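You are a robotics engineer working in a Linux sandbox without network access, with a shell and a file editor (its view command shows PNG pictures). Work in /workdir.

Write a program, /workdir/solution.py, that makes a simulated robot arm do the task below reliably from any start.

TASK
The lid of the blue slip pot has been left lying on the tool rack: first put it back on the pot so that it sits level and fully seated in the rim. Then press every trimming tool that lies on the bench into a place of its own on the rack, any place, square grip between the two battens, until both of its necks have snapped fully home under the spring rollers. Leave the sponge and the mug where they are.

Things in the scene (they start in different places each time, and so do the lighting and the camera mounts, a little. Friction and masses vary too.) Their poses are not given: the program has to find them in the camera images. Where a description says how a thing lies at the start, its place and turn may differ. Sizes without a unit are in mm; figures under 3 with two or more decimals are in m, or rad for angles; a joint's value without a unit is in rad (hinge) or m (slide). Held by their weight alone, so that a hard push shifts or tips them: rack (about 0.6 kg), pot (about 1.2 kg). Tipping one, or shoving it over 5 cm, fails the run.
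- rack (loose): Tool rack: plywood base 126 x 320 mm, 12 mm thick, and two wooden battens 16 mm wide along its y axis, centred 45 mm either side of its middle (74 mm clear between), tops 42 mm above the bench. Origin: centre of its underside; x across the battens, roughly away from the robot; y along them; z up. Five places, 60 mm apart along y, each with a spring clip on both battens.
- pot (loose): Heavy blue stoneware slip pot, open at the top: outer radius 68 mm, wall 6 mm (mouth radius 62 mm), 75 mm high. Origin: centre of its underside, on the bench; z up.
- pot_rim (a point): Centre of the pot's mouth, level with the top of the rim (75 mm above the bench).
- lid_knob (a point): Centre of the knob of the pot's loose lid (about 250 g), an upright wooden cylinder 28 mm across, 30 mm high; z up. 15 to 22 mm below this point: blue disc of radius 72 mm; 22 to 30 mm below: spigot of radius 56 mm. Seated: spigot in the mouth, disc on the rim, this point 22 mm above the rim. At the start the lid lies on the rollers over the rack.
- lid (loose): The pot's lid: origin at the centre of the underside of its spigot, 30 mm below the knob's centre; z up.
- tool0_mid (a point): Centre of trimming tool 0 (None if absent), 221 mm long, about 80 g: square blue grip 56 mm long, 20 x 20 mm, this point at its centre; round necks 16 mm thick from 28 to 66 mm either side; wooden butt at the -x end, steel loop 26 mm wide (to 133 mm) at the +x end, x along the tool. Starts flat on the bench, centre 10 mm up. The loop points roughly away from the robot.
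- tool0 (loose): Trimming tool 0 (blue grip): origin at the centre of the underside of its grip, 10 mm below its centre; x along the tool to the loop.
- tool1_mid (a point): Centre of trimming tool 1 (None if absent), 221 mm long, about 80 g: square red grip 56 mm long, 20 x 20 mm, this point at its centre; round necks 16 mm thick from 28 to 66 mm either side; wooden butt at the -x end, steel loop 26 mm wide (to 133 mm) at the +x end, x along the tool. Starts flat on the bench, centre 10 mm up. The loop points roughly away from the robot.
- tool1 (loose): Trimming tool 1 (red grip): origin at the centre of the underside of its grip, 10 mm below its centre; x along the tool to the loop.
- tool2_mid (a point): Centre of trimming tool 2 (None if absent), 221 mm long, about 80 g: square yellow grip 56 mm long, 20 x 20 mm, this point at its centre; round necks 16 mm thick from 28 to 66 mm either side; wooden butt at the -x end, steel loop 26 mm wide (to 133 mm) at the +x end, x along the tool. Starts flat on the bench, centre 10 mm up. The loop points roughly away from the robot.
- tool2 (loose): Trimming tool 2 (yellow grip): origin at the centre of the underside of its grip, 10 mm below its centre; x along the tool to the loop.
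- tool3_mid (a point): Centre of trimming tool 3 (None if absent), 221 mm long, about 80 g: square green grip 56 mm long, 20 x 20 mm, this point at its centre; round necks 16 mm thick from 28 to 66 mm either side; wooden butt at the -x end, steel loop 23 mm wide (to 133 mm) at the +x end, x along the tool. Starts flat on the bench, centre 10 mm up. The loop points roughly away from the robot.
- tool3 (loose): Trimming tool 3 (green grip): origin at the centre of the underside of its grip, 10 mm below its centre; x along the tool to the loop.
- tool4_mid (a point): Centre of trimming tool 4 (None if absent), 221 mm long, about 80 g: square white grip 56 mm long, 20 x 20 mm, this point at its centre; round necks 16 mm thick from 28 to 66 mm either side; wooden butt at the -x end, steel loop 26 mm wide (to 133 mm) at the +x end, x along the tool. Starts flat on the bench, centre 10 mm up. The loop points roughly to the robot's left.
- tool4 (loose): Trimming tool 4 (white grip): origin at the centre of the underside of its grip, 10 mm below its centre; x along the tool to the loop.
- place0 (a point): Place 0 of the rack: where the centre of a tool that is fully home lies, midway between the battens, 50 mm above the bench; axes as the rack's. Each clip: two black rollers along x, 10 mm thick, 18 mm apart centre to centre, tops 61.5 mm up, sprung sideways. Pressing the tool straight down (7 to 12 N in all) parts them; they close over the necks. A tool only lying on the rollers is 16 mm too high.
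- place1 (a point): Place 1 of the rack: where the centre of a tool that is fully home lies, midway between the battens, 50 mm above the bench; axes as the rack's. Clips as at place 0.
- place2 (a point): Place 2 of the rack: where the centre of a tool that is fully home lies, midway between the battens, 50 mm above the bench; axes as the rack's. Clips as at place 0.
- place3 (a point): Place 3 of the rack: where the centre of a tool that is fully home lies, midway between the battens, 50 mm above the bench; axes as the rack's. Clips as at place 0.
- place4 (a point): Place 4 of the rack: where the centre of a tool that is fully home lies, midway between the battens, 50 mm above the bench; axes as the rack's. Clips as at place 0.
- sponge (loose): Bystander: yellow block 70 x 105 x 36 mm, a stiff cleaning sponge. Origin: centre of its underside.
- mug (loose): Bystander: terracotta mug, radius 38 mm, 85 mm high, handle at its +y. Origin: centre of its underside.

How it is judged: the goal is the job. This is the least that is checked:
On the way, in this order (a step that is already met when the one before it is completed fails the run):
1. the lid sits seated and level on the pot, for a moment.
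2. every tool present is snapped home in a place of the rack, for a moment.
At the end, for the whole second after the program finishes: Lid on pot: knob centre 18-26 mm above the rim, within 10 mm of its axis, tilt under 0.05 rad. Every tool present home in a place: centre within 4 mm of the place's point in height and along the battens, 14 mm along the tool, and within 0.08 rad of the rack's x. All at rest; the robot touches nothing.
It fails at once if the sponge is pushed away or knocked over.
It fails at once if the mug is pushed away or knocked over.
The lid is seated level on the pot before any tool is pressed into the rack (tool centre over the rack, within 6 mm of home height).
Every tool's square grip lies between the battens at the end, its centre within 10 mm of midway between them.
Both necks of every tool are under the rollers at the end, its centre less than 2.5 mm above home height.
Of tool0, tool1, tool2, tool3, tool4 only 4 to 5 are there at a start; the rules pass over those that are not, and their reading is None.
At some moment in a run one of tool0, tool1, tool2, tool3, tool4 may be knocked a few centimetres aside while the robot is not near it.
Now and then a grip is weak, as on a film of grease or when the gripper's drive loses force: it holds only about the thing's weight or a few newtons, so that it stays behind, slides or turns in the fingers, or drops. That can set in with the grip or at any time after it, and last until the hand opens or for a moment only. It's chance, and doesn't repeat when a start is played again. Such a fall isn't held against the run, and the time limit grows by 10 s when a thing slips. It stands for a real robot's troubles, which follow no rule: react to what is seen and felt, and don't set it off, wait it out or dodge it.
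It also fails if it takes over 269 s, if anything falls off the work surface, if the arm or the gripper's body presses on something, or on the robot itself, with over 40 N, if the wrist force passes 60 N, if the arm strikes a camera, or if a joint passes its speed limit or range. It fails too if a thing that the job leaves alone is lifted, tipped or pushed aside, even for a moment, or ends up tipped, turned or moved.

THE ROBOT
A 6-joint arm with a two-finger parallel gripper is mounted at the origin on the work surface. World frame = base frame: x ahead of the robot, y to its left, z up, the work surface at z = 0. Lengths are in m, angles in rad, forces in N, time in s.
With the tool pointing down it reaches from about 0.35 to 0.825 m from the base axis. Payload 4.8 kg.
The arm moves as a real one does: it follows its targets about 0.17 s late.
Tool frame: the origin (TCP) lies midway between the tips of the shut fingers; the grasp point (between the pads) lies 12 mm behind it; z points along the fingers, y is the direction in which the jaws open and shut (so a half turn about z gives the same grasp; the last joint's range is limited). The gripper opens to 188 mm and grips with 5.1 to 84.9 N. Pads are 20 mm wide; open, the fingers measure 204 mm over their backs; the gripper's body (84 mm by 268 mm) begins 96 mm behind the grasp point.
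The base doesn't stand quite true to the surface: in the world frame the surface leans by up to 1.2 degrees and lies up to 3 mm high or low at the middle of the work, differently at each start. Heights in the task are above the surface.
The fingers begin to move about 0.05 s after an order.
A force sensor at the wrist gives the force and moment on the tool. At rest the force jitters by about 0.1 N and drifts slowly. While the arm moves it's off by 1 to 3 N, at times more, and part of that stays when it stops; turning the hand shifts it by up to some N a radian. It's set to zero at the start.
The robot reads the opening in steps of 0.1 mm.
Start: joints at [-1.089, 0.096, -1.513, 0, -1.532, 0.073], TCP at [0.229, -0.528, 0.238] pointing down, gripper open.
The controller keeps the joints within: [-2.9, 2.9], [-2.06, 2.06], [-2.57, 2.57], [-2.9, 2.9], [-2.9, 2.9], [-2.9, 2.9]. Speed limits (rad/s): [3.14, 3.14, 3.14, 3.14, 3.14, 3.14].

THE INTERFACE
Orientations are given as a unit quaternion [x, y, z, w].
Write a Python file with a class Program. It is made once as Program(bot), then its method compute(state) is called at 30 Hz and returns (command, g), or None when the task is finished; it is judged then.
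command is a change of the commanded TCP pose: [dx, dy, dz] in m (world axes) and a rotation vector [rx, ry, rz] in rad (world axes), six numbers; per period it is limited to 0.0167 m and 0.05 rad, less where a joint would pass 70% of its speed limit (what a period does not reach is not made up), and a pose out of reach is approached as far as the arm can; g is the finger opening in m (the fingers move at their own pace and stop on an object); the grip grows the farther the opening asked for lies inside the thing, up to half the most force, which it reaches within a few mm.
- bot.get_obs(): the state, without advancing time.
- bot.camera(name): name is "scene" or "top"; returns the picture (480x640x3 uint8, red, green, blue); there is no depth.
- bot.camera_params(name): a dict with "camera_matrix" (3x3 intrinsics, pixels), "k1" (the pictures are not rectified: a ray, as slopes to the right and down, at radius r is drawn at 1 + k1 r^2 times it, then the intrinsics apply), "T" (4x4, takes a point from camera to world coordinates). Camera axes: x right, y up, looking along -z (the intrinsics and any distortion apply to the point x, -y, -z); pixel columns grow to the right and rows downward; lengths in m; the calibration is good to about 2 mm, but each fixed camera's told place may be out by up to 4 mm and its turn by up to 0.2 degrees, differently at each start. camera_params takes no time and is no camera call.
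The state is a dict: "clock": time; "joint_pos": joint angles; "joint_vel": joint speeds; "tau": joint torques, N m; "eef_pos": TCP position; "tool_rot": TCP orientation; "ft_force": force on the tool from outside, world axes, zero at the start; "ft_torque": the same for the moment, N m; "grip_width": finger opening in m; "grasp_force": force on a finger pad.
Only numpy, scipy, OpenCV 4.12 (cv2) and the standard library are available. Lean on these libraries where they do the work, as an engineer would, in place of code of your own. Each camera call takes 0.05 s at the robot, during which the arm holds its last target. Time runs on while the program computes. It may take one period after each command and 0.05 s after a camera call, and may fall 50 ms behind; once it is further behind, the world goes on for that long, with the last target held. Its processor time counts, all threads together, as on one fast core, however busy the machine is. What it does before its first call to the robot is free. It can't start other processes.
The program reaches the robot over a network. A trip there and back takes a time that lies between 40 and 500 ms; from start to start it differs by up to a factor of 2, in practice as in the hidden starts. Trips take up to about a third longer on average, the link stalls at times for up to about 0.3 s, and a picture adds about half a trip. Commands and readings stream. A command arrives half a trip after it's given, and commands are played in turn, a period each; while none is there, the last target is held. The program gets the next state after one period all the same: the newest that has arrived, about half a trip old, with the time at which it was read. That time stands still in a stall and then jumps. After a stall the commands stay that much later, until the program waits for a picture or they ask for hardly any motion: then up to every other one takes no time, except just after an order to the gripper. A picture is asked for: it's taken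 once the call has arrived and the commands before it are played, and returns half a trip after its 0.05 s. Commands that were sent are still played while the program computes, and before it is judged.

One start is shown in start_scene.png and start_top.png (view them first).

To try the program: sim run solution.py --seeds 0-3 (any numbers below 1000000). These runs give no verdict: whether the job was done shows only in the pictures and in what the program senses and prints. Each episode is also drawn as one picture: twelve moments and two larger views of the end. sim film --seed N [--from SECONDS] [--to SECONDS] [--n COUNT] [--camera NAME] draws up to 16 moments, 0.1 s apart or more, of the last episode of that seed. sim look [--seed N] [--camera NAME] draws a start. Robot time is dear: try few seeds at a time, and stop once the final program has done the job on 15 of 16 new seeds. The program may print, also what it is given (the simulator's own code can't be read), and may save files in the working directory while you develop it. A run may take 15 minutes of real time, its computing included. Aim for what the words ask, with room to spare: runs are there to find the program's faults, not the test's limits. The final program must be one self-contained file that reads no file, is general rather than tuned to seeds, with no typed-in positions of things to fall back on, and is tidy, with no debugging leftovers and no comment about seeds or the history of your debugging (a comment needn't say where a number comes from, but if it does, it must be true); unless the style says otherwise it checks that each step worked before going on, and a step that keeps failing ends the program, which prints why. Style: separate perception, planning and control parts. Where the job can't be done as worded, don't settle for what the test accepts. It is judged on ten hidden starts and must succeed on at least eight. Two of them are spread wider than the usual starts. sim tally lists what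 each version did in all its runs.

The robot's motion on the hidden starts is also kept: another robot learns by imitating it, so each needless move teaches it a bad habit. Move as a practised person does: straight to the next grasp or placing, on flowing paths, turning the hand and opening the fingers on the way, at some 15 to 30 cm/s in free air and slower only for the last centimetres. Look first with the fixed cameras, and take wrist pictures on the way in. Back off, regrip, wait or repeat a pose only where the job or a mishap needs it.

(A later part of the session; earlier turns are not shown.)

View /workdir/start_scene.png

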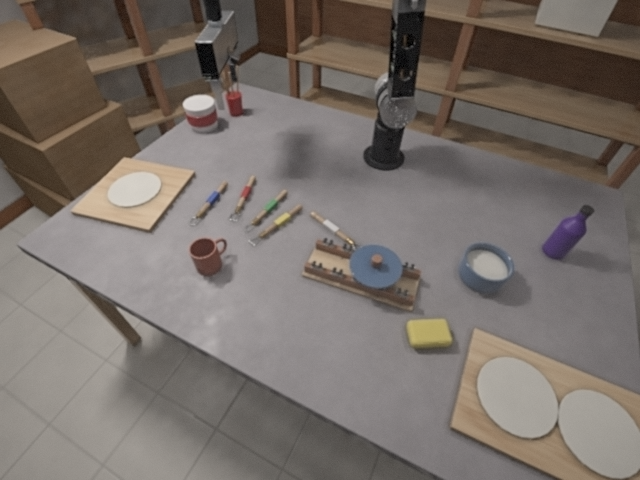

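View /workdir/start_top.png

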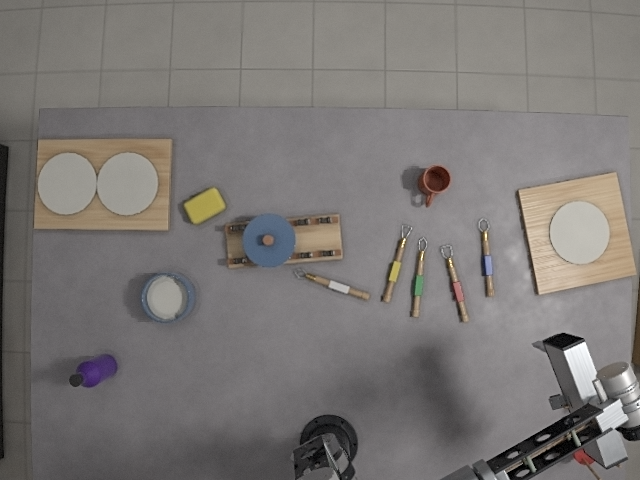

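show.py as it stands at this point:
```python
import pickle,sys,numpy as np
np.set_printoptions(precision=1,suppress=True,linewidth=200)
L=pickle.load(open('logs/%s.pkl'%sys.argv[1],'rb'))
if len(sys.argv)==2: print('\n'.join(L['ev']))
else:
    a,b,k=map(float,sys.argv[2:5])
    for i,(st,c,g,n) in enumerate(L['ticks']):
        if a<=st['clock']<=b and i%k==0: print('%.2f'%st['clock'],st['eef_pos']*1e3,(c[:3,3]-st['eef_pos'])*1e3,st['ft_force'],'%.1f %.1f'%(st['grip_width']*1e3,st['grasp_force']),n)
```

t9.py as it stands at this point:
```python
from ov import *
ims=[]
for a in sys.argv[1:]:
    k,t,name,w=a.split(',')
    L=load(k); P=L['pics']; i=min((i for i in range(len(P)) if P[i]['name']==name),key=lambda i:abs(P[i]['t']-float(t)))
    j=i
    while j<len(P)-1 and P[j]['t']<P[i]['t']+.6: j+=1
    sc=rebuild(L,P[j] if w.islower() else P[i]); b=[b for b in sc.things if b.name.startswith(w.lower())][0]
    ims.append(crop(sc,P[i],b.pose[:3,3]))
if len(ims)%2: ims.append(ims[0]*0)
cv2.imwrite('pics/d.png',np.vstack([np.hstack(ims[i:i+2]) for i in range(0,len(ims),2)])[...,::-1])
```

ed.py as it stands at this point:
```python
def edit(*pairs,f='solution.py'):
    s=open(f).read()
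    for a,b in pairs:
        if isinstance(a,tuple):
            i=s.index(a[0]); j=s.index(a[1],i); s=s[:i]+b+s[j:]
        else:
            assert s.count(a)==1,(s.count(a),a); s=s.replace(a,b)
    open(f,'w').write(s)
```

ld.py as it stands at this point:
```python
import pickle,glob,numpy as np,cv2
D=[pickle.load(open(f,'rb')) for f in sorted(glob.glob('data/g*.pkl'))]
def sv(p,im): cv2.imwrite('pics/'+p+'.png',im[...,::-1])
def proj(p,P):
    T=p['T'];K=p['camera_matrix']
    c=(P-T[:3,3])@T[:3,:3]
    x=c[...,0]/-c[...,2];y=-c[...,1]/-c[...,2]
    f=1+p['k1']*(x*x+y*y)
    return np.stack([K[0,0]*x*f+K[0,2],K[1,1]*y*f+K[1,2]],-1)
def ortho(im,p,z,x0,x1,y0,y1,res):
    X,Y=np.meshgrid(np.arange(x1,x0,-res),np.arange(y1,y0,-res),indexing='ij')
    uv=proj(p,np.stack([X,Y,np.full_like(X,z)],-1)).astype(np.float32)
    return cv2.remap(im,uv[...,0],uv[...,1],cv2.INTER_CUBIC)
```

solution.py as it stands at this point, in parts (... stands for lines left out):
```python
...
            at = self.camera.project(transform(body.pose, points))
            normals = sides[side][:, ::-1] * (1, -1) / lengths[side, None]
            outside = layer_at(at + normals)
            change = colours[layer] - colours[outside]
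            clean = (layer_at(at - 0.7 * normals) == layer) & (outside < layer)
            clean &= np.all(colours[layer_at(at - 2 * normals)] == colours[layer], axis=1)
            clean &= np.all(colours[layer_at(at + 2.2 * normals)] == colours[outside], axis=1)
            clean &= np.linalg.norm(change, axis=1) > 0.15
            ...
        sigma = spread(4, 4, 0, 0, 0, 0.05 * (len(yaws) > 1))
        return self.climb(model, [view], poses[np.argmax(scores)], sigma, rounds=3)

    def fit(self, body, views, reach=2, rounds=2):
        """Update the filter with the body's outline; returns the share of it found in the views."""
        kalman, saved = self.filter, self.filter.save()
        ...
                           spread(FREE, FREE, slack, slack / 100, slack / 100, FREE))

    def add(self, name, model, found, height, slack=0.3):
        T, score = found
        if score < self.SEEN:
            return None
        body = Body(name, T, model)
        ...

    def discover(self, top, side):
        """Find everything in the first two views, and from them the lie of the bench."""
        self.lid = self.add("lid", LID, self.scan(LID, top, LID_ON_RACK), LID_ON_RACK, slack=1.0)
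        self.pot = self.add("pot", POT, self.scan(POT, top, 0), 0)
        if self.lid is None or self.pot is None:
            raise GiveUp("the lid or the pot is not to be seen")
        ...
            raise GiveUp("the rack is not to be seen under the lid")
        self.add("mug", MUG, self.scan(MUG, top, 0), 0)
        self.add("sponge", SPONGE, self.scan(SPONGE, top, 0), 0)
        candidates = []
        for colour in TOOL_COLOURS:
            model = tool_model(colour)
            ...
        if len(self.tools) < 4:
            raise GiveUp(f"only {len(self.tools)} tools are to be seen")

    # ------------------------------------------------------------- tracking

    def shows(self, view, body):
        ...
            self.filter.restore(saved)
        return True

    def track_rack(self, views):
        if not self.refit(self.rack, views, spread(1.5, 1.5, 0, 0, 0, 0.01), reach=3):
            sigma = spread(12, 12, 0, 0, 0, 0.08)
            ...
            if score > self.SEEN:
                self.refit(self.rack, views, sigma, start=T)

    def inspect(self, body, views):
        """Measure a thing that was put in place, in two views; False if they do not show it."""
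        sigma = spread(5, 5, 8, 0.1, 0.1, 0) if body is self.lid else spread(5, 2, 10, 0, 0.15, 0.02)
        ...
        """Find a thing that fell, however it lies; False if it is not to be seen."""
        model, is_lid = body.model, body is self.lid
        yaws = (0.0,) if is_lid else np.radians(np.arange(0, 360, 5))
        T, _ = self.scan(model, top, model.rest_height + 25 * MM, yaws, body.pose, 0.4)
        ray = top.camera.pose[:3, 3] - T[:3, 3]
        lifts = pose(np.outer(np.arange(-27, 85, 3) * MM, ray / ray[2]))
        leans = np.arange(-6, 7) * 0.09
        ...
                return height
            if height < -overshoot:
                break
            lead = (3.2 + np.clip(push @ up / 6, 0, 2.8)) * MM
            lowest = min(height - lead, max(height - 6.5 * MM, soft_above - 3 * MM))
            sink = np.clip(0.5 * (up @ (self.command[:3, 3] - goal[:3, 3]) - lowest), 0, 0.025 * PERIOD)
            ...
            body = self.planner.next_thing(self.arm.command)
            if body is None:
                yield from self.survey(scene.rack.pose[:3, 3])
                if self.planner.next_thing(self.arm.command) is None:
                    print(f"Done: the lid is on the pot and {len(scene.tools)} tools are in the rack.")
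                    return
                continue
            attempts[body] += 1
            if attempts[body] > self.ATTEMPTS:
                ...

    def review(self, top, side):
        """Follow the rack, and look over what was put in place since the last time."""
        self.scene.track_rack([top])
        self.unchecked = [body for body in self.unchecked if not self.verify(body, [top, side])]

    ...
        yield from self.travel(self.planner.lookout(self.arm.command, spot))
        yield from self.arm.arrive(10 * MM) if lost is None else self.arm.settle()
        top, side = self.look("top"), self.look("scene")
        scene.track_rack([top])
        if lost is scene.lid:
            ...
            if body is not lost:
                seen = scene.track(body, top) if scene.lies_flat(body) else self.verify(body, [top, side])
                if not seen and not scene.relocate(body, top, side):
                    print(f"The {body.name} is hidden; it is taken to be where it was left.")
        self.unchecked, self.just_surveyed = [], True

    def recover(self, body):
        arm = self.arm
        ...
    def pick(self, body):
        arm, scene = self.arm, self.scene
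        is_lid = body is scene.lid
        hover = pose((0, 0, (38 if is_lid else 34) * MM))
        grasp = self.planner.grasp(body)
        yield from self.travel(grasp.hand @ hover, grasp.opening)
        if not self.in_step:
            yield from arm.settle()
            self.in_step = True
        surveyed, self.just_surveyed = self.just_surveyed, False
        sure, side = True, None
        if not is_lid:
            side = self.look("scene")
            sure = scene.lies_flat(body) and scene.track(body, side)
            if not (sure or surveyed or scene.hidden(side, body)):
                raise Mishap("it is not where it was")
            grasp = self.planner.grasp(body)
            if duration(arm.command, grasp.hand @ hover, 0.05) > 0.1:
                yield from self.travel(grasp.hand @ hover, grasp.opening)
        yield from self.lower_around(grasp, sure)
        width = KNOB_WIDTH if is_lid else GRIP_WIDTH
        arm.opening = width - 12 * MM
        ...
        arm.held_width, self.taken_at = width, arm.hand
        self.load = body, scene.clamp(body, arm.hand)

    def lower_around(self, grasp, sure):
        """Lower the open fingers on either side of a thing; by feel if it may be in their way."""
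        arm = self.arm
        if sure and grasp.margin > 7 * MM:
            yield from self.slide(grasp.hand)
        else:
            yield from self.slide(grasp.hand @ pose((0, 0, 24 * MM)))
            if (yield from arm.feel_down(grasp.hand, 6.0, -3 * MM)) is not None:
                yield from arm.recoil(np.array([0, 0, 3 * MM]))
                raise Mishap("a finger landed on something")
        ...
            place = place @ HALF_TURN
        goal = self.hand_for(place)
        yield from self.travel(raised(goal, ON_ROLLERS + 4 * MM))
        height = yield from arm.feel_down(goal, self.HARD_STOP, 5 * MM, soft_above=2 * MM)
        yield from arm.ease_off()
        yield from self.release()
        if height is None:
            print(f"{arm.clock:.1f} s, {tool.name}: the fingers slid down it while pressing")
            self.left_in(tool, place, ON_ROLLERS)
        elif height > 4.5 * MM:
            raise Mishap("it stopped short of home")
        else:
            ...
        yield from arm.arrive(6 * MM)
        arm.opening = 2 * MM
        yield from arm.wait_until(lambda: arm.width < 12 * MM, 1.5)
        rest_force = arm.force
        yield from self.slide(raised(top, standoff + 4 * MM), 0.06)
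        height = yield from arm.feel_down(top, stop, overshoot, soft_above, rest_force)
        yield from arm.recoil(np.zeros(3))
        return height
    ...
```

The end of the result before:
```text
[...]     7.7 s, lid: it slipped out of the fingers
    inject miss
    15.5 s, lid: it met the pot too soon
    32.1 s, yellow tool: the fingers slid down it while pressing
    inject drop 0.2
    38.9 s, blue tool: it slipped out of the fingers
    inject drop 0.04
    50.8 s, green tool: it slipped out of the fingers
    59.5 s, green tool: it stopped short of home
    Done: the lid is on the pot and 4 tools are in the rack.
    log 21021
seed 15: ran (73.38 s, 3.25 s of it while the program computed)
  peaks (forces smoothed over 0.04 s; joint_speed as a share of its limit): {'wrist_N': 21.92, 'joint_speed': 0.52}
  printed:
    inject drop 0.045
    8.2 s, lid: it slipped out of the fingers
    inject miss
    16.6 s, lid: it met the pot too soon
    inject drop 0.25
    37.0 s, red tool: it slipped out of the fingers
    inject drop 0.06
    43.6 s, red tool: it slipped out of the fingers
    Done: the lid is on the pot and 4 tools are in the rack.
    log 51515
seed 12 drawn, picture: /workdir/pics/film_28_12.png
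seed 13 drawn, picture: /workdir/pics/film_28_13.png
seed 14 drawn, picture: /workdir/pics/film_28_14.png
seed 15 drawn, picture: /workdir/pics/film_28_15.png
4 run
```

```bash
cd /workdir; for k in 56614 53349 21021 51515; do python3 show.py $k | grep 'feel\|reloc\|False\|held' | cut -c1-125; echo; done; python3 t9.py 21021,53,top,green 21021,53.2,scene,green 21021,59.5,top,GREEN 21021,61.7,top,green; python3 show.py 21021 30.3 36 5 | cut -c1-110
```

View /workdir/pics/d.png

View /workdir/pics/film_28_14.png

```text
10.55 relocate lid ['top', 'scene'] -> True [ 90.7 -61.6 -95.   -7.2  -0.9  19.8] (135 ms)
14.92 check_held lid ['scene'] -> True [ 0.1  0.   0.3  0.6  0.6 -0.1] (23 ms)
16.01 feel -> 8.9 F [-1.1  0.   1.3] off [-0.2  0.1  8.9  0.8  0.4  0.7]
18.52 relocate lid ['top', 'scene'] -> True [  0.1  -2.7  -1.1  86.4 -21.8  10.8] (99 ms)
21.77 check_held lid ['scene'] -> True [ 0.1  0.  -0.2  0.4  2.7 -0. ] (26 ms)
23.27 feel -> 2.4 F [-0.5 -0.3  0.2] off [ 0.4 -0.5  2.4  0.5 -0.5 -0.7]
31.84 feel -> 0.9 F [-3.7  2.  13.8] off [-0.6  0.9  0.9 -0.7  2.2  1.9]
40.88 relocate yellow tool ['top', 'scene'] -> True [-103.4  -76.9  -60.7   -1.7 -283.4    1.3] (91 ms)
44.52 feel -> None F [-0.1  0.1 -0.7] off [-0.3  0.3  2.9  0.8 -0.3  0.2]
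48.04 feel -> 1.6 F [-3.5  0.9 16.4] off [-0.7  1.4  1.6 -0.2  2.4  2.5]
57.04 relocate red tool ['top', 'scene'] -> True [  3.1 -22.7 -26.3  -3.1  14.2  -1.6] (89 ms)
61.43 feel -> None F [-0.4  0.3 -1.1] off [-0.2  0.1  2.6  0.8  0.2 -0.1]
64.23 feel -> -0.1 F [-1.8  1.1 13.6] off [-0.6  1.3 -0.1 -0.8  2.4  3.5]
72.26 feel -> 0.7 F [-3.5  4.4 15. ] off [-0.8  1.4  0.7  1.   3.2  3.1]

11.33 relocate lid ['top', 'scene'] -> True [  9.2   1.6 -23.  -13.2 -41.4   6.7] (123 ms)
15.64 check_held lid ['scene'] -> True [ 0.2 -0.  -1.  -1.3 -9.4  0. ] (19 ms)
16.63 feel -> 9.0 F [ 1.3 -0.6  0.1] off [ 1.2  0.   9.  -0.1 -1.4 -0.9]
19.17 relocate lid ['top', 'scene'] -> True [  0.6  -1.2  -1.5  44.3 -59.6  12.9] (107 ms)
22.72 check_held lid ['scene'] -> True [ 0.1  0.2 -0.5  1.7  1.  -0. ] (27 ms)
24.73 feel -> 1.6 F [ 0.3 -0.4  0.8] off [ 0.1  0.4  1.6  0.2 -1.4  1.7]
32.14 feel -> -1.7 F [-1.8  2.3 15.6] off [-1.  -0.4 -1.7 -0.3  2.1  1.5]
39.88 relocate red tool ['top', 'scene'] -> True [ -50.7  -72.   -84.5    0.7    2.9 -221. ] (143 ms)
46.42 feel -> -3.3 F [-0.7  2.1 14.3] off [ 0.3  0.2 -3.3 -0.8 -0.7  1.1]
54.71 relocate blue tool ['top', 'scene'] -> True [-10.5 -22.6 -31.7   0.6 -18.7   3.4] (107 ms)
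59.00 feel -> None F [0.5 0.2 0.3] off [-0.4  0.2  2.9  0.2  0.7  0.7]
61.83 feel -> -0.1 F [-2.1 -0.1 15.6] off [-0.5  0.8 -0.1 -1.1  1.4  3. ]
69.59 feel -> -2.4 F [-1.8  1.5 14. ] off [-1.3  0.8 -2.4 -0.1  3.5  2.1]

10.42 relocate lid ['top', 'scene'] -> True [ 15.4 -13.5 -19.9 -44.9 -49.9  32.8] (131 ms)
14.30 check_held lid ['scene'] -> True [  0.1  -0.   -1.6  -1.1 -17.6   0. ] (19 ms)
15.10 feel -> 9.4 F [ 0.7 -1.1  0.8] off [0.7 2.3 9.4 3.7 2.  1.4]
18.33 relocate lid ['top', 'scene'] -> True [ -4.    1.1  -5.6  93.7 -40.3  20.5] (95 ms)
22.43 check_held lid ['scene'] -> True [-0.1  0.3 -0.1  1.8 -0.  -0. ] (20 ms)
23.93 feel -> -1.5 F [ 0.  -0.1  0.4] off [-0.1 -0.7 -1.5 -1.2  1.8 -0.9]
31.79 feel -> None F [-0.1  0.3  0.1] off [-0.4 -1.  -5.4 -1.5  2.3 -0.9]
35.00 feel -> 1.3 F [-1.3  0.5 15.7] off [-0.4 -0.5  1.3 -1.3  3.3 -1.1]
44.98 feel -> -2.6 F [-2.9  0.9 14.5] off [-1.3 -0.9 -2.6 -2.4  5.6 -0.9]
53.22 relocate green tool ['top', 'scene'] -> True [-31.7 -27.5 -23.6   3.9  30.4  84.3] (95 ms)
57.17 feel -> None F [-0.2  0.   0.2] off [ 0.2  1.   2.8  1.1 -0.6  1. ]
59.12 feel -> 17.9 F [-1.5  0.  15. ] off [ 0.6 -1.4 17.9 -0.  -1.3 -0.1]
61.84 relocate green tool ['top', 'scene'] -> True [ -0.4   6.6  -2.2   1.2 -13.5  24.6] (91 ms)
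65.47 feel -> 2.5 F [-2.   0.3 16.3] off [-0.3 -0.2  2.5 -0.3  1.9  0.1]
72.73 feel -> -2.9 F [-2.9  0.9 16.4] off [-0.5 -0.4 -2.9  0.3  2.4 -0.5]

11.19 relocate lid ['top', 'scene'] -> True [ 19.9 -44.3 -17.4  13.   15.6  38.1] (131 ms)
15.09 check_held lid ['scene'] -> True [ 0.2  0.  -0.3  0.5 -5.1  0.1] (23 ms)
16.23 feel -> 8.5 F [-0.6 -0.4  1.5] off [ 0.1 -0.2  8.5 -0.3 -0.6  0.8]
19.26 relocate lid ['top', 'scene'] -> True [-0.9 -1.4 -3.7 93.  -8.1 39.3] (95 ms)
23.12 check_held lid ['scene'] -> True [ 0.1  0.1  0.8  0.2 -3.6  0. ] (24 ms)
24.76 feel -> 0.1 F [-0.4 -0.6  1.4] off [ 0.7  0.2  0.1  0.5 -2.   0.1]
32.19 feel -> 0.3 F [-2.9  1.9 17.8] off [ 0.5  0.5  0.3 -0.4 -0.7  0.9]
39.35 relocate red tool ['top', 'scene'] -> True [-61.8 -42.6 -86.   -2.1   5.3  59.5] (107 ms)
46.18 relocate red tool ['top', 'scene'] -> True [-27.5 -82.6 -33.6  -3.4 -35.1 -54.8] (92 ms)
50.05 feel -> None F [-0.7  0.2  0.2] off [ 0.2  0.2  2.8  0.7 -1.4  0.2]
53.00 feel -> -0.0 F [-3.4  2.7 15.7] off [-0.7  0.4 -0.  -0.6  1.7  1. ]
60.83 feel -> -0.2 F [-3.3  2.9 16.6] off [-0.7  0.4 -0.2 -0.5  2.   1.4]
69.26 feel -> -1.0 F [-3.2  3.1 16.9] off [-0.6  0.7 -1.   0.2  1.9  1. ]

30.30 [578.   81.8  81.4] [  1.8   5.2 -16.6] [-0.4  0.5 -0.8] 19.8 42.4 press/travel/follow/follow
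30.47 [581.5  86.9  70.5] [-1.7  0.  -6.1] [ 0.6 -0.1 -0.6] 19.8 42.4 press/fd/feel_down
30.63 [580.8  86.4  65.4] [-0.9  0.4 -5.1] [ 0.5 -0.2 -0.7] 19.8 42.4 press/fd/feel_down
30.80 [580.2  85.8  61.6] [-0.3  0.9 -5.4] [ 0.5 -0.3 -1.2] 19.8 42.4 press/fd/feel_down
30.97 [580.2  85.8  57.6] [-0.2  0.9 -5.4] [-0.5  1.2  2.5] 19.8 42.4 press/fd/feel_down
31.12 [580.5  86.1  54.4] [-0.5  0.6 -5.8] [-0.4  0.1  4.5] 19.8 42.4 press/fd/feel_down
31.29 [580.   86.   49.6] [-0.   0.6 -5.1] [0.5 0.8 1.4] 19.8 42.4 press/fd/feel_down
31.47 [579.   85.9  44.5] [ 1.1  0.7 -2.4] [ 0.1  0.5 -0.9] 20.0 13.4 press/fd/feel_down
31.63 [579.4  85.9  42.3] [ 0.7  0.6 -3.2] [-0.2  0.7  0.7] 20.0 6.8 press/fd/feel_down
31.79 [579.6  85.9  39.4] [0. 0. 1.] [-0.1  0.3  0.1] 20.0 6.8 press/ease_off/recoil
32.11 [579.6  85.8  37.4] [-0.   0.2  3. ] [-0.3  0.  -0.5] 32.0 0.0 push_home/touch_top/travel/follow/follow
32.27 [578.1  84.6  37.8] [ 1.4  1.5 15.4] [0.1 0.1 0.4] 37.9 0.0 push_home/touch_top/travel/follow/follow
32.43 [575.5  83.2  39.4] [ 4.2  3.5 42.7] [-0.9  1.2 -3. ] 38.0 0.0 push_home/touch_top/travel/follow/follow
32.61 [578.   82.8  66. ] [ 1.7  4.2 28.3] [ 0.4 -0.  -0.1] 38.0 0.0 push_home/touch_top/travel/follow/follow
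32.77 [580.4  85.1  87.6] [-0.7  1.9  5. ] [-0.6  0.6  0.3] 38.0 0.0 push_home/touch_top/travel/follow/follow
32.94 [579.4  85.7  90.8] [0.3 1.3 1.6] [ 0.1  0.  -0.5] 38.0 0.0 push_home/touch_top/wait_until
33.11 [579.3  85.9  90.8] [0.4 1.1 1.7] [ 0.1 -0.  -0.4] 15.6 0.0 push_home/touch_top/wait_until
33.27 [579.3  85.9  90.8] [ 0.4  1.1 -1.6] [ 0.1  0.1 -0.4] 2.5 0.0 push_home/touch_top/slide/follow/follow
33.44 [579.3  86.2  90.7] [  0.5   0.8 -10.4] [-0.2  0.  -0.6] 2.0 0.0 push_home/touch_top/slide/follow/follow
33.61 [582.3  87.   88.2] [-2.6  0.  -9.8] [-0.1  0.2  0.3] 2.0 0.0 push_home/touch_top/fd/feel_down
33.77 [580.5  86.6  80.6] [-0.8  0.4 -4.9] [-0.  -0.4 -0.5] 2.0 0.0 push_home/touch_top/fd/feel_down
33.94 [580.   86.4  77. ] [-0.2  0.5 -5.4] [ 0.1 -0.  -0.2] 2.0 0.0 push_home/touch_top/fd/feel_down
34.10 [579.6  86.4  72.6] [ 0.2  0.6 -5.2] [-0.1  0.3  0.4] 2.0 0.0 push_home/touch_top/fd/feel_down
34.27 [579.4  86.5  68. ] [ 0.4  0.4 -4.8] [-0.1  0.7 -0.4] 2.0 0.0 push_home/touch_top/fd/feel_down
34.44 [579.4  86.5  63.8] [ 0.5  0.4 -3.2] [ 0.6 -0.   0.3] 2.0 0.0 push_home/touch_top/fd/feel_down
34.61 [579.4  86.5  60.9] [ 0.4  0.4 -2.8] [-0.  0.  0.] 2.0 0.0 push_home/touch_top/fd/feel_down
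34.77 [579.4  86.5  59.8] [ 0.5  0.4 -3.8] [-0.   0.2  5.1] 2.0 2.7 push_home/touch_top/fd/feel_down
34.94 [579.4  86.5  59.7] [ 0.5  0.4 -5.1] [-0.1  0.9 12.8] 2.0 6.5 push_home/touch_top/fd/feel_down
35.11 [579.4  86.5  59.6] [-0.  -0.   0.2] [-2.9  0.3 20.5] 2.0 10.4 pick/travel/follow/follow
35.27 [579.4  86.5  59.6] [-0.  -0.1 12.5] [-2.8  0.5 22. ] 2.0 11.2 pick/travel/follow/follow
35.44 [579.4  86.5  59.8] [ 0.  -7.9 20.8] [ 0.3 -0.2  9.6] 2.0 4.9 pick/travel/follow/follow
35.60 [572.6  85.   66.8] [  6.8 -39.5  13.8] [-2.8  0.4  0.7] 2.0 0.0 pick/travel/follow/follow
35.77 [578.8  73.9  76.2] [  0.8 -73.3   4.4] [ 0.  -0.6  0.7] 8.6 0.0 pick/travel/follow/follow
35.94 [582.3  41.1  80.7] [ -2.7 -85.6  -0.1] [-0.6 -0.3  0.2] 40.6 0.0 pick/travel/follow/follow
```

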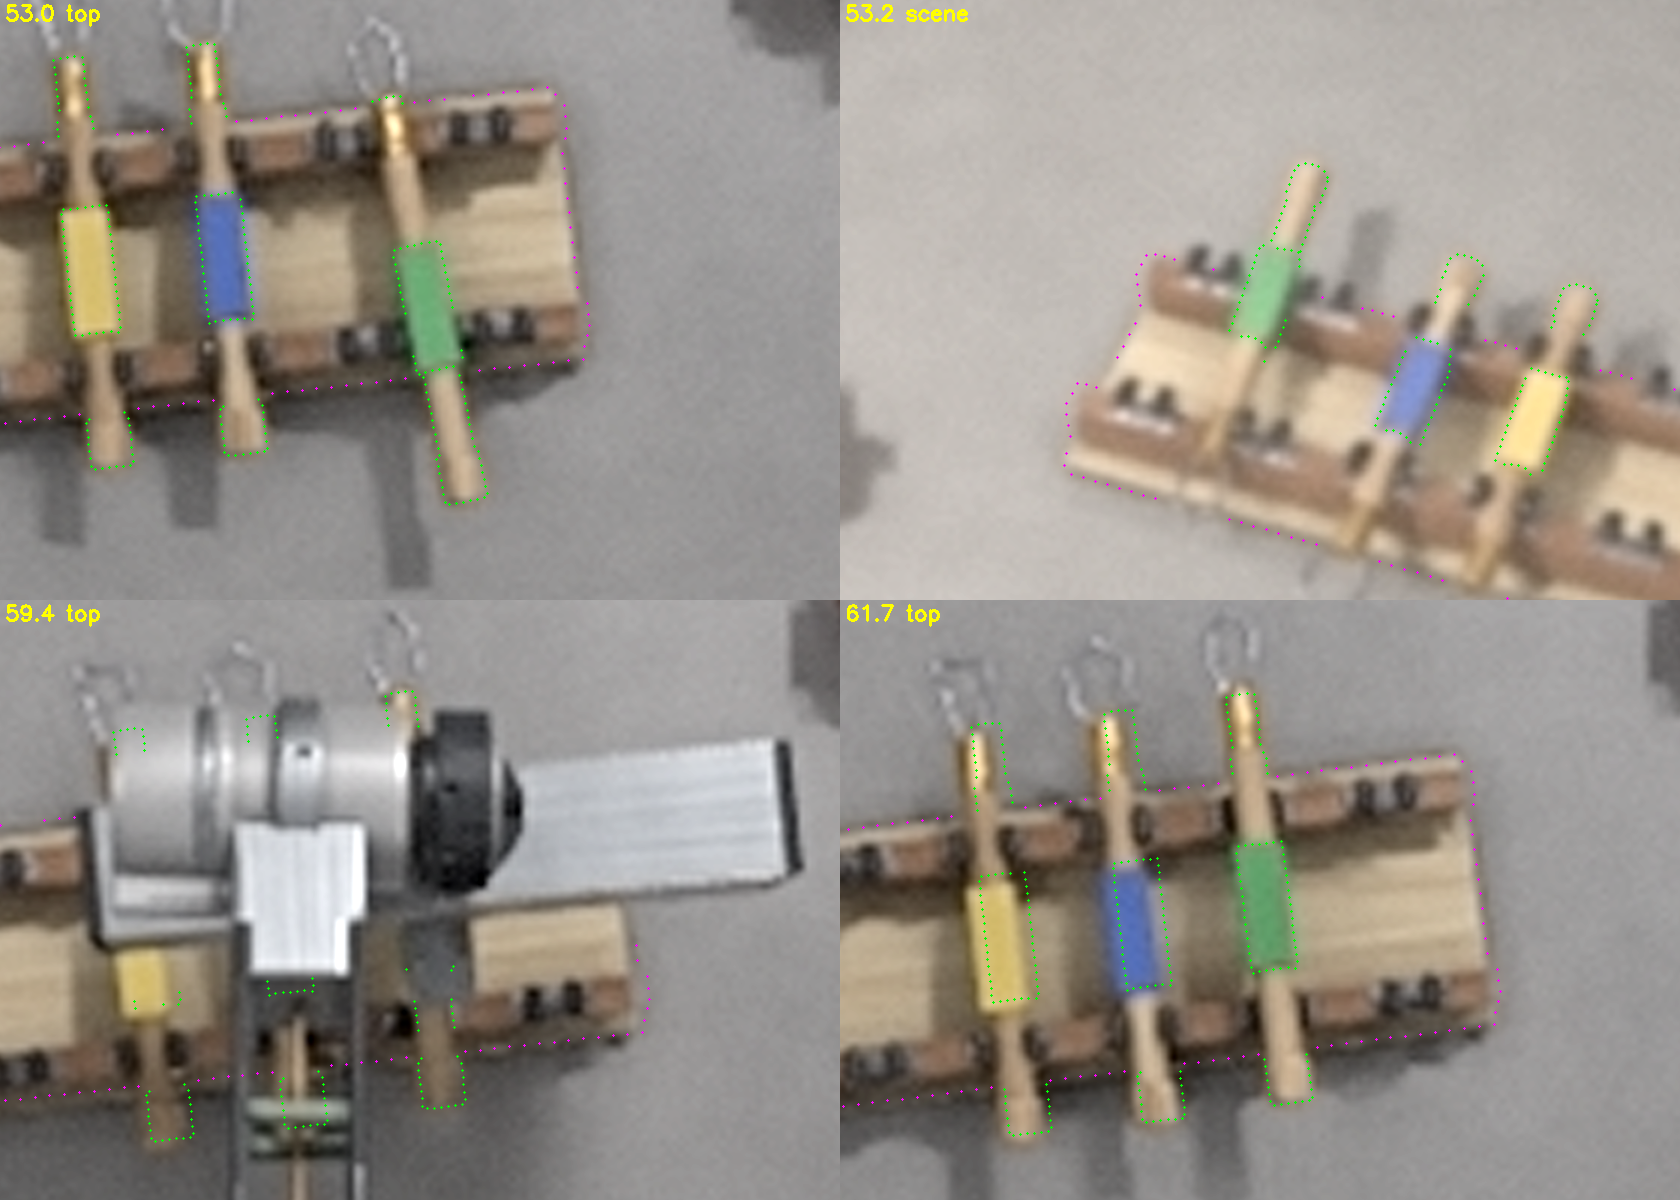

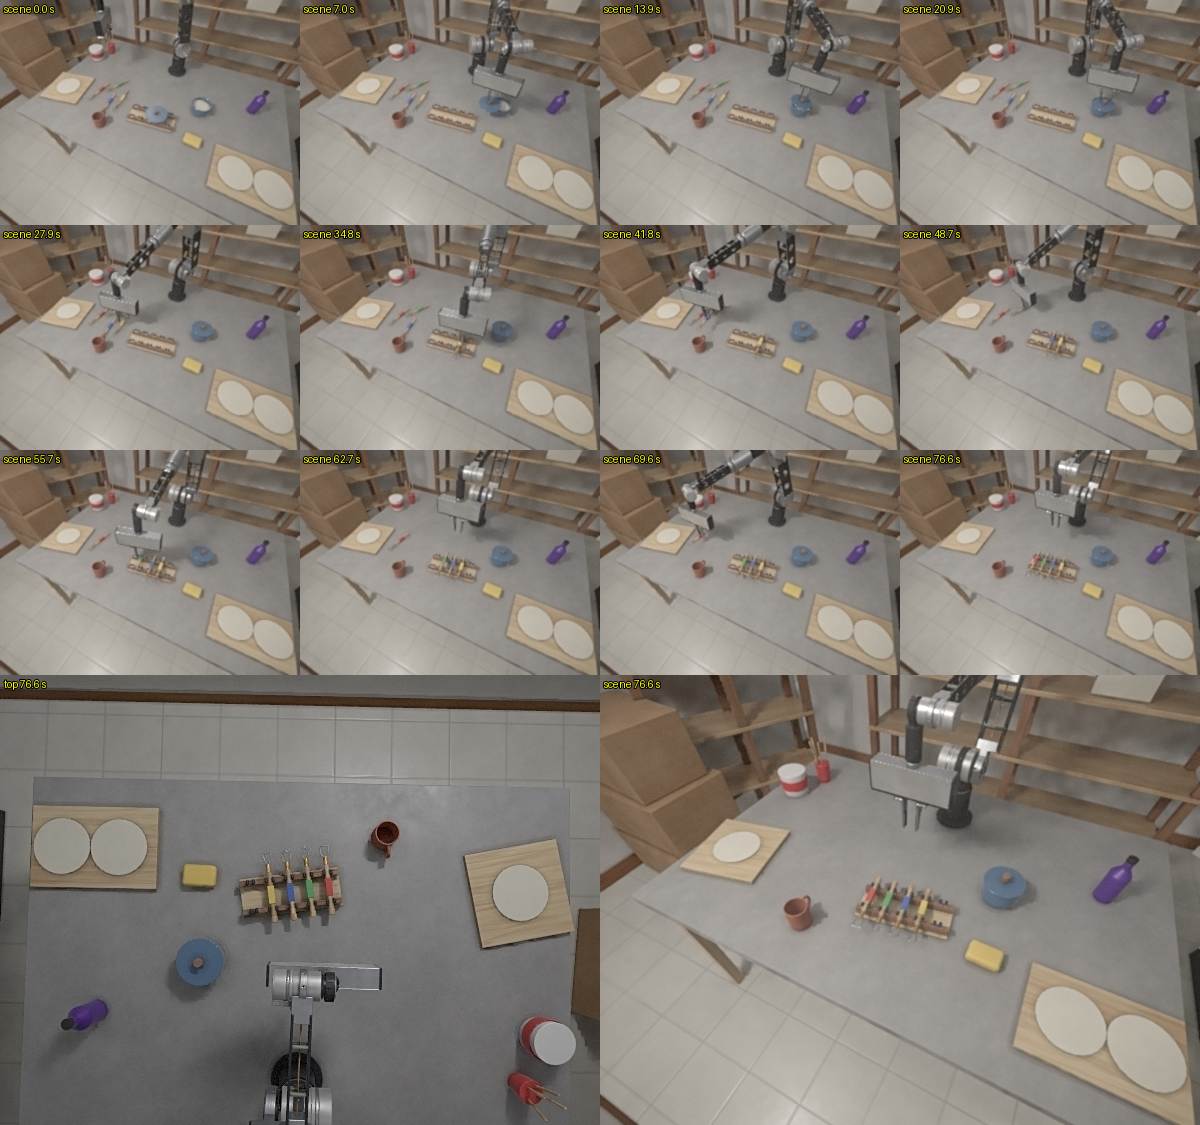

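```bash
cd /workdir; python3 - <<'E'
from ed import edit
edit(
('''            change = colours[layer] - colours[outside]
''','''            change = colours[layer] - colours[outside]
            change[change[:, :2].any(axis=1), 2] = 0        # hue is the better guide: shade leaves it be
'''),
(('''    def track_rack(''','''    def inspect('''),'''    def track_rack(self, top):
        """Follow the rack, and with it the tools in its clips."""
        racked = [(tool, between(self.rack.pose, tool.pose)) for tool in self.tools if self.groove(tool) is not None]
        if not self.refit(self.rack, [top], spread(1.5, 1.5, 0, 0, 0, 0.01), reach=3):
            sigma = spread(12, 12, 0, 0, 0, 0.08)
            T, score = self.climb(RACK, [top], self.rack.pose, sigma)
            if score > self.SEEN:
                self.refit(self.rack, [top], sigma, start=T)
        for tool, in_rack in racked:
            tool.pose = self.rack.pose @ in_rack

'''),
("self.scene.track_rack([top])","self.scene.track_rack(top)"),
("        scene.track_rack([top])","        scene.track_rack(top)"),
('''    def fit(self, body''','''    def scan_either(self, model, top, side, *where):
        """Scan the top view, and the other too if glare or the arm spoils it. Returns the pose,
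        the score and the view."""
        found = (*self.scan(model, top, *where), top)
        if found[1] < 0.6:
            found = max(found, (*self.scan(model, side, *where), side), key=lambda result: result[1])
        return found

    def fit(self, body'''),
("        T, score = found\n        if score < self.SEEN:","        T, score = found[:2]\n        if score < self.SEEN:"),
("self.scan(LID, top, LID_ON_RACK)","self.scan_either(LID, top, side, LID_ON_RACK)"),
("self.scan(POT, top, 0)","self.scan_either(POT, top, side, 0)"),
(('''        candidates = []''','''    # ------------------------------------------------------------- tracking'''),'''        candidates = self.new_tools(top, self.SEEN)
        for body in (self.rack, self.lid, self.pot):
            self.fit(body, [top, side], reach=5)
        self.confirm(candidates, [top, side])

    def new_tools(self, top, least_score):
        """Candidates on the bench for the tools that are not known yet."""
        candidates = []
        for colour in TOOL_COLOURS:
            name, model = colour + " tool", tool_model(colour)
            if all(tool.name != name for tool in self.tools):
                yaws = np.radians(np.arange(-85, 90, 5) + (90 if colour == "white" else 0))
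                found = self.scan(model, top, model.rest_height, yaws)
                if found[1] >= least_score:
                    candidates.append(self.add(name, model, found, model.rest_height))
        return candidates

    def confirm(self, candidates, views):
        for tool in candidates:
            if self.refit(tool, views, np.zeros(6), reach=4):
                self.tools.append(tool)
            else:
                self.things.remove(tool)

'''),
('''        T, _ = self.scan(model, top, model.rest_height + 25 * MM, yaws, body.pose, 0.4)
        ray = top.camera''','''        T, _, view = self.scan_either(model, top, side, model.rest_height + 25 * MM, yaws, body.pose, 0.4)
        ray = view.camera'''),
('''                    print(f"The {body.name} is hidden; it is taken to be where it was left.")
''','''                    print(f"The {body.name} is hidden; it is taken to be where it was left.")
        scene.confirm(scene.new_tools(top, 0.75), [top, side])
'''),
('''                if self.planner.next_thing(self.arm.command) is None:
''','''                if self.planner.next_thing(self.arm.command) is None:
                    if len(scene.tools) < 4:
                        raise GiveUp(f"only {len(scene.tools)} tools were found")
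'''),
("np.clip(push @ up / 6, 0, 2.8)","np.clip(push @ up / 5, 0, 3.3)"),
("self.HARD_STOP, 5 * MM, soft_above=2 * MM","self.HARD_STOP, 7 * MM, soft_above=2 * MM"),
("elif height > 4.5 * MM:","elif height > 5 * MM:"),
(('''        hover = pose((0, 0, (38''','''        yield from self.lower_around('''),'''        hover = pose((0, 0, (38 if is_lid else 34) * MM))
        grasp = self.planner.grasp(body)
        yield from self.travel(grasp.hand @ hover, grasp.opening)
        side = None if is_lid else self.look("scene")
        if not self.in_step or not is_lid and arm.miss() > 12 * MM:
            yield from arm.settle()
            self.in_step = True
        sure = is_lid or self.still_there(body, side)
        grasp = self.planner.grasp(body)
        if duration(arm.command, grasp.hand @ hover, 0.05) > 0.2:
            yield from self.travel(grasp.hand @ hover, grasp.opening)
        arm.opening = grasp.opening
'''),
('''    def lower_around(''','''    def still_there(self, tool, side):
        """A last look under the hand. True if the tool lies flat just where it was thought to."""
        scene, before = self.scene, tool.pose
        surveyed, self.just_surveyed = self.just_surveyed, False
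        for other in scene.neighbours(tool):
            if other in scene.tools and scene.lies_flat(other) and not scene.shows(side, other):
                scene.track(other, side)
        if scene.lies_flat(tool) and scene.track(tool, side):
            return np.linalg.norm(tool.pose[:3, 3] - before[:3, 3]) < 5 * MM
        if not (surveyed or scene.hidden(side, tool)):
            raise Mishap("it is not where it was")
        return False

    def lower_around('''),
('''            yield from self.slide(grasp.hand @ pose((0, 0, 24 * MM)))
            if (yield from arm.feel_down(grasp.hand, 6.0, -3 * MM)) is not None:''','''            rest_force = arm.force
            yield from self.slide(grasp.hand @ pose((0, 0, 22 * MM)))
            if (yield from arm.feel_down(grasp.hand, 7.0, -3 * MM, rest_force=rest_force)) is not None:'''),
)
E
python3 - <<'E'
from ld import *
sv('d',np.vstack([np.hstack([ortho(d[c][0],d[c+'_p'],0.01,0.3,0.65,-0.7,-0.4,0.0006) for c in('top','scene')]) for d in (D[1],D[3])]))
E
(cat inj.py; cat <<'E'
FAULTS={6117:{0:.17},91954:{},96302:{0:.11},90947:{}}
_k=lambda:int(abs(_LOG['params']['top']['T'][0,3]*1e7)%1e5)
_job=Task.job; _press=Task.press; _jn=itertools.count(); _pn=itertools.count()
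def job(self,body):
    if next(_jn)==2 and _k() in(91954,90947): print('inject drag'); yield from self.drag_clear(body)
    else: yield from _job(self,body)
def press(self,tool):
    n=next(_pn); e={(6117,1):(0,0,0,0,.3,0),(91954,2):(0,0,0,0,-.2,0),(96302,1):(.014,0,0,0,0,0),(90947,2):(0,0,0,0,-.55,0),(96302,3):(0,.009,0,0,0,0)}.get((_k(),n))
    if e: print('inject in-hand error',e); self.load=tool,nudge(self.load[1],np.array(e,float))
    yield from _press(self,tool)
Task.job=job; Task.press=press
E
) > inj2.py; python3 mkdev.py inj2.py; sim run dev.py --seeds 0-3
```

View /workdir/pics/d.png

```text
seed 0: ran (52.16 s, 2.17 s of it while the program computed)
  peaks (forces smoothed over 0.04 s; joint_speed as a share of its limit): {'wrist_N': 29.09, 'joint_speed': 0.5}
  printed:
    inject drop 0.17
    6.3 s, lid: it slipped out of the fingers
    inject in-hand error (0, 0, 0, 0, 0.3, 0)
    Done: the lid is on the pot and 4 tools are in the rack.
    log 06117
seed 1: ran (65.84 s, 2.47 s of it while the program computed)
  peaks (forces smoothed over 0.04 s; joint_speed as a share of its limit): {'wrist_N': 23.96, 'joint_speed': 0.49}
  printed:
    12.6 s, white tool: it is not where it was
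    inject drag
    29.5 s, white tool: it is not where it was
    inject in-hand error (0, 0, 0, 0, -0.2, 0)
    45.5 s, blue tool: it slipped out of the fingers
    Done: the lid is on the pot and 4 tools are in the rack.
    log 91954
seed 2: ran (69.4 s, 2.71 s of it while the program computed)
  peaks (forces smoothed over 0.04 s; joint_speed as a share of its limit): {'wrist_N': 23.11, 'joint_speed': 0.32}
  printed:
    inject drop 0.11
    7.2 s, lid: it slipped out of the fingers
    inject in-hand error (0.014, 0, 0, 0, 0, 0)
    31.1 s, green tool: it stopped short of home
    inject in-hand error (0, 0.009, 0, 0, 0, 0)
    46.1 s, red tool: it stopped short of home
    53.0 s, red tool: it slipped out of the fingers
    Done: the lid is on the pot and 4 tools are in the rack.
    log 96302
seed 3: ran (58.72 s, 2.35 s of it while the program computed)
  peaks (forces smoothed over 0.04 s; joint_speed as a share of its limit): {'wrist_N': 25.85, 'joint_speed': 0.52}
  printed:
    inject drag
    inject in-hand error (0, 0, 0, 0, -0.55, 0)
    Done: the lid is on the pot and 5 tools are in the rack.
    log 90947
seed 0 drawn, picture: /workdir/pics/film_32_0.png
seed 1 drawn, picture: /workdir/pics/film_32_1.png
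seed 2 drawn, picture: /workdir/pics/film_32_2.png
seed 3 drawn, picture: /workdir/pics/film_32_3.png
4 run
```

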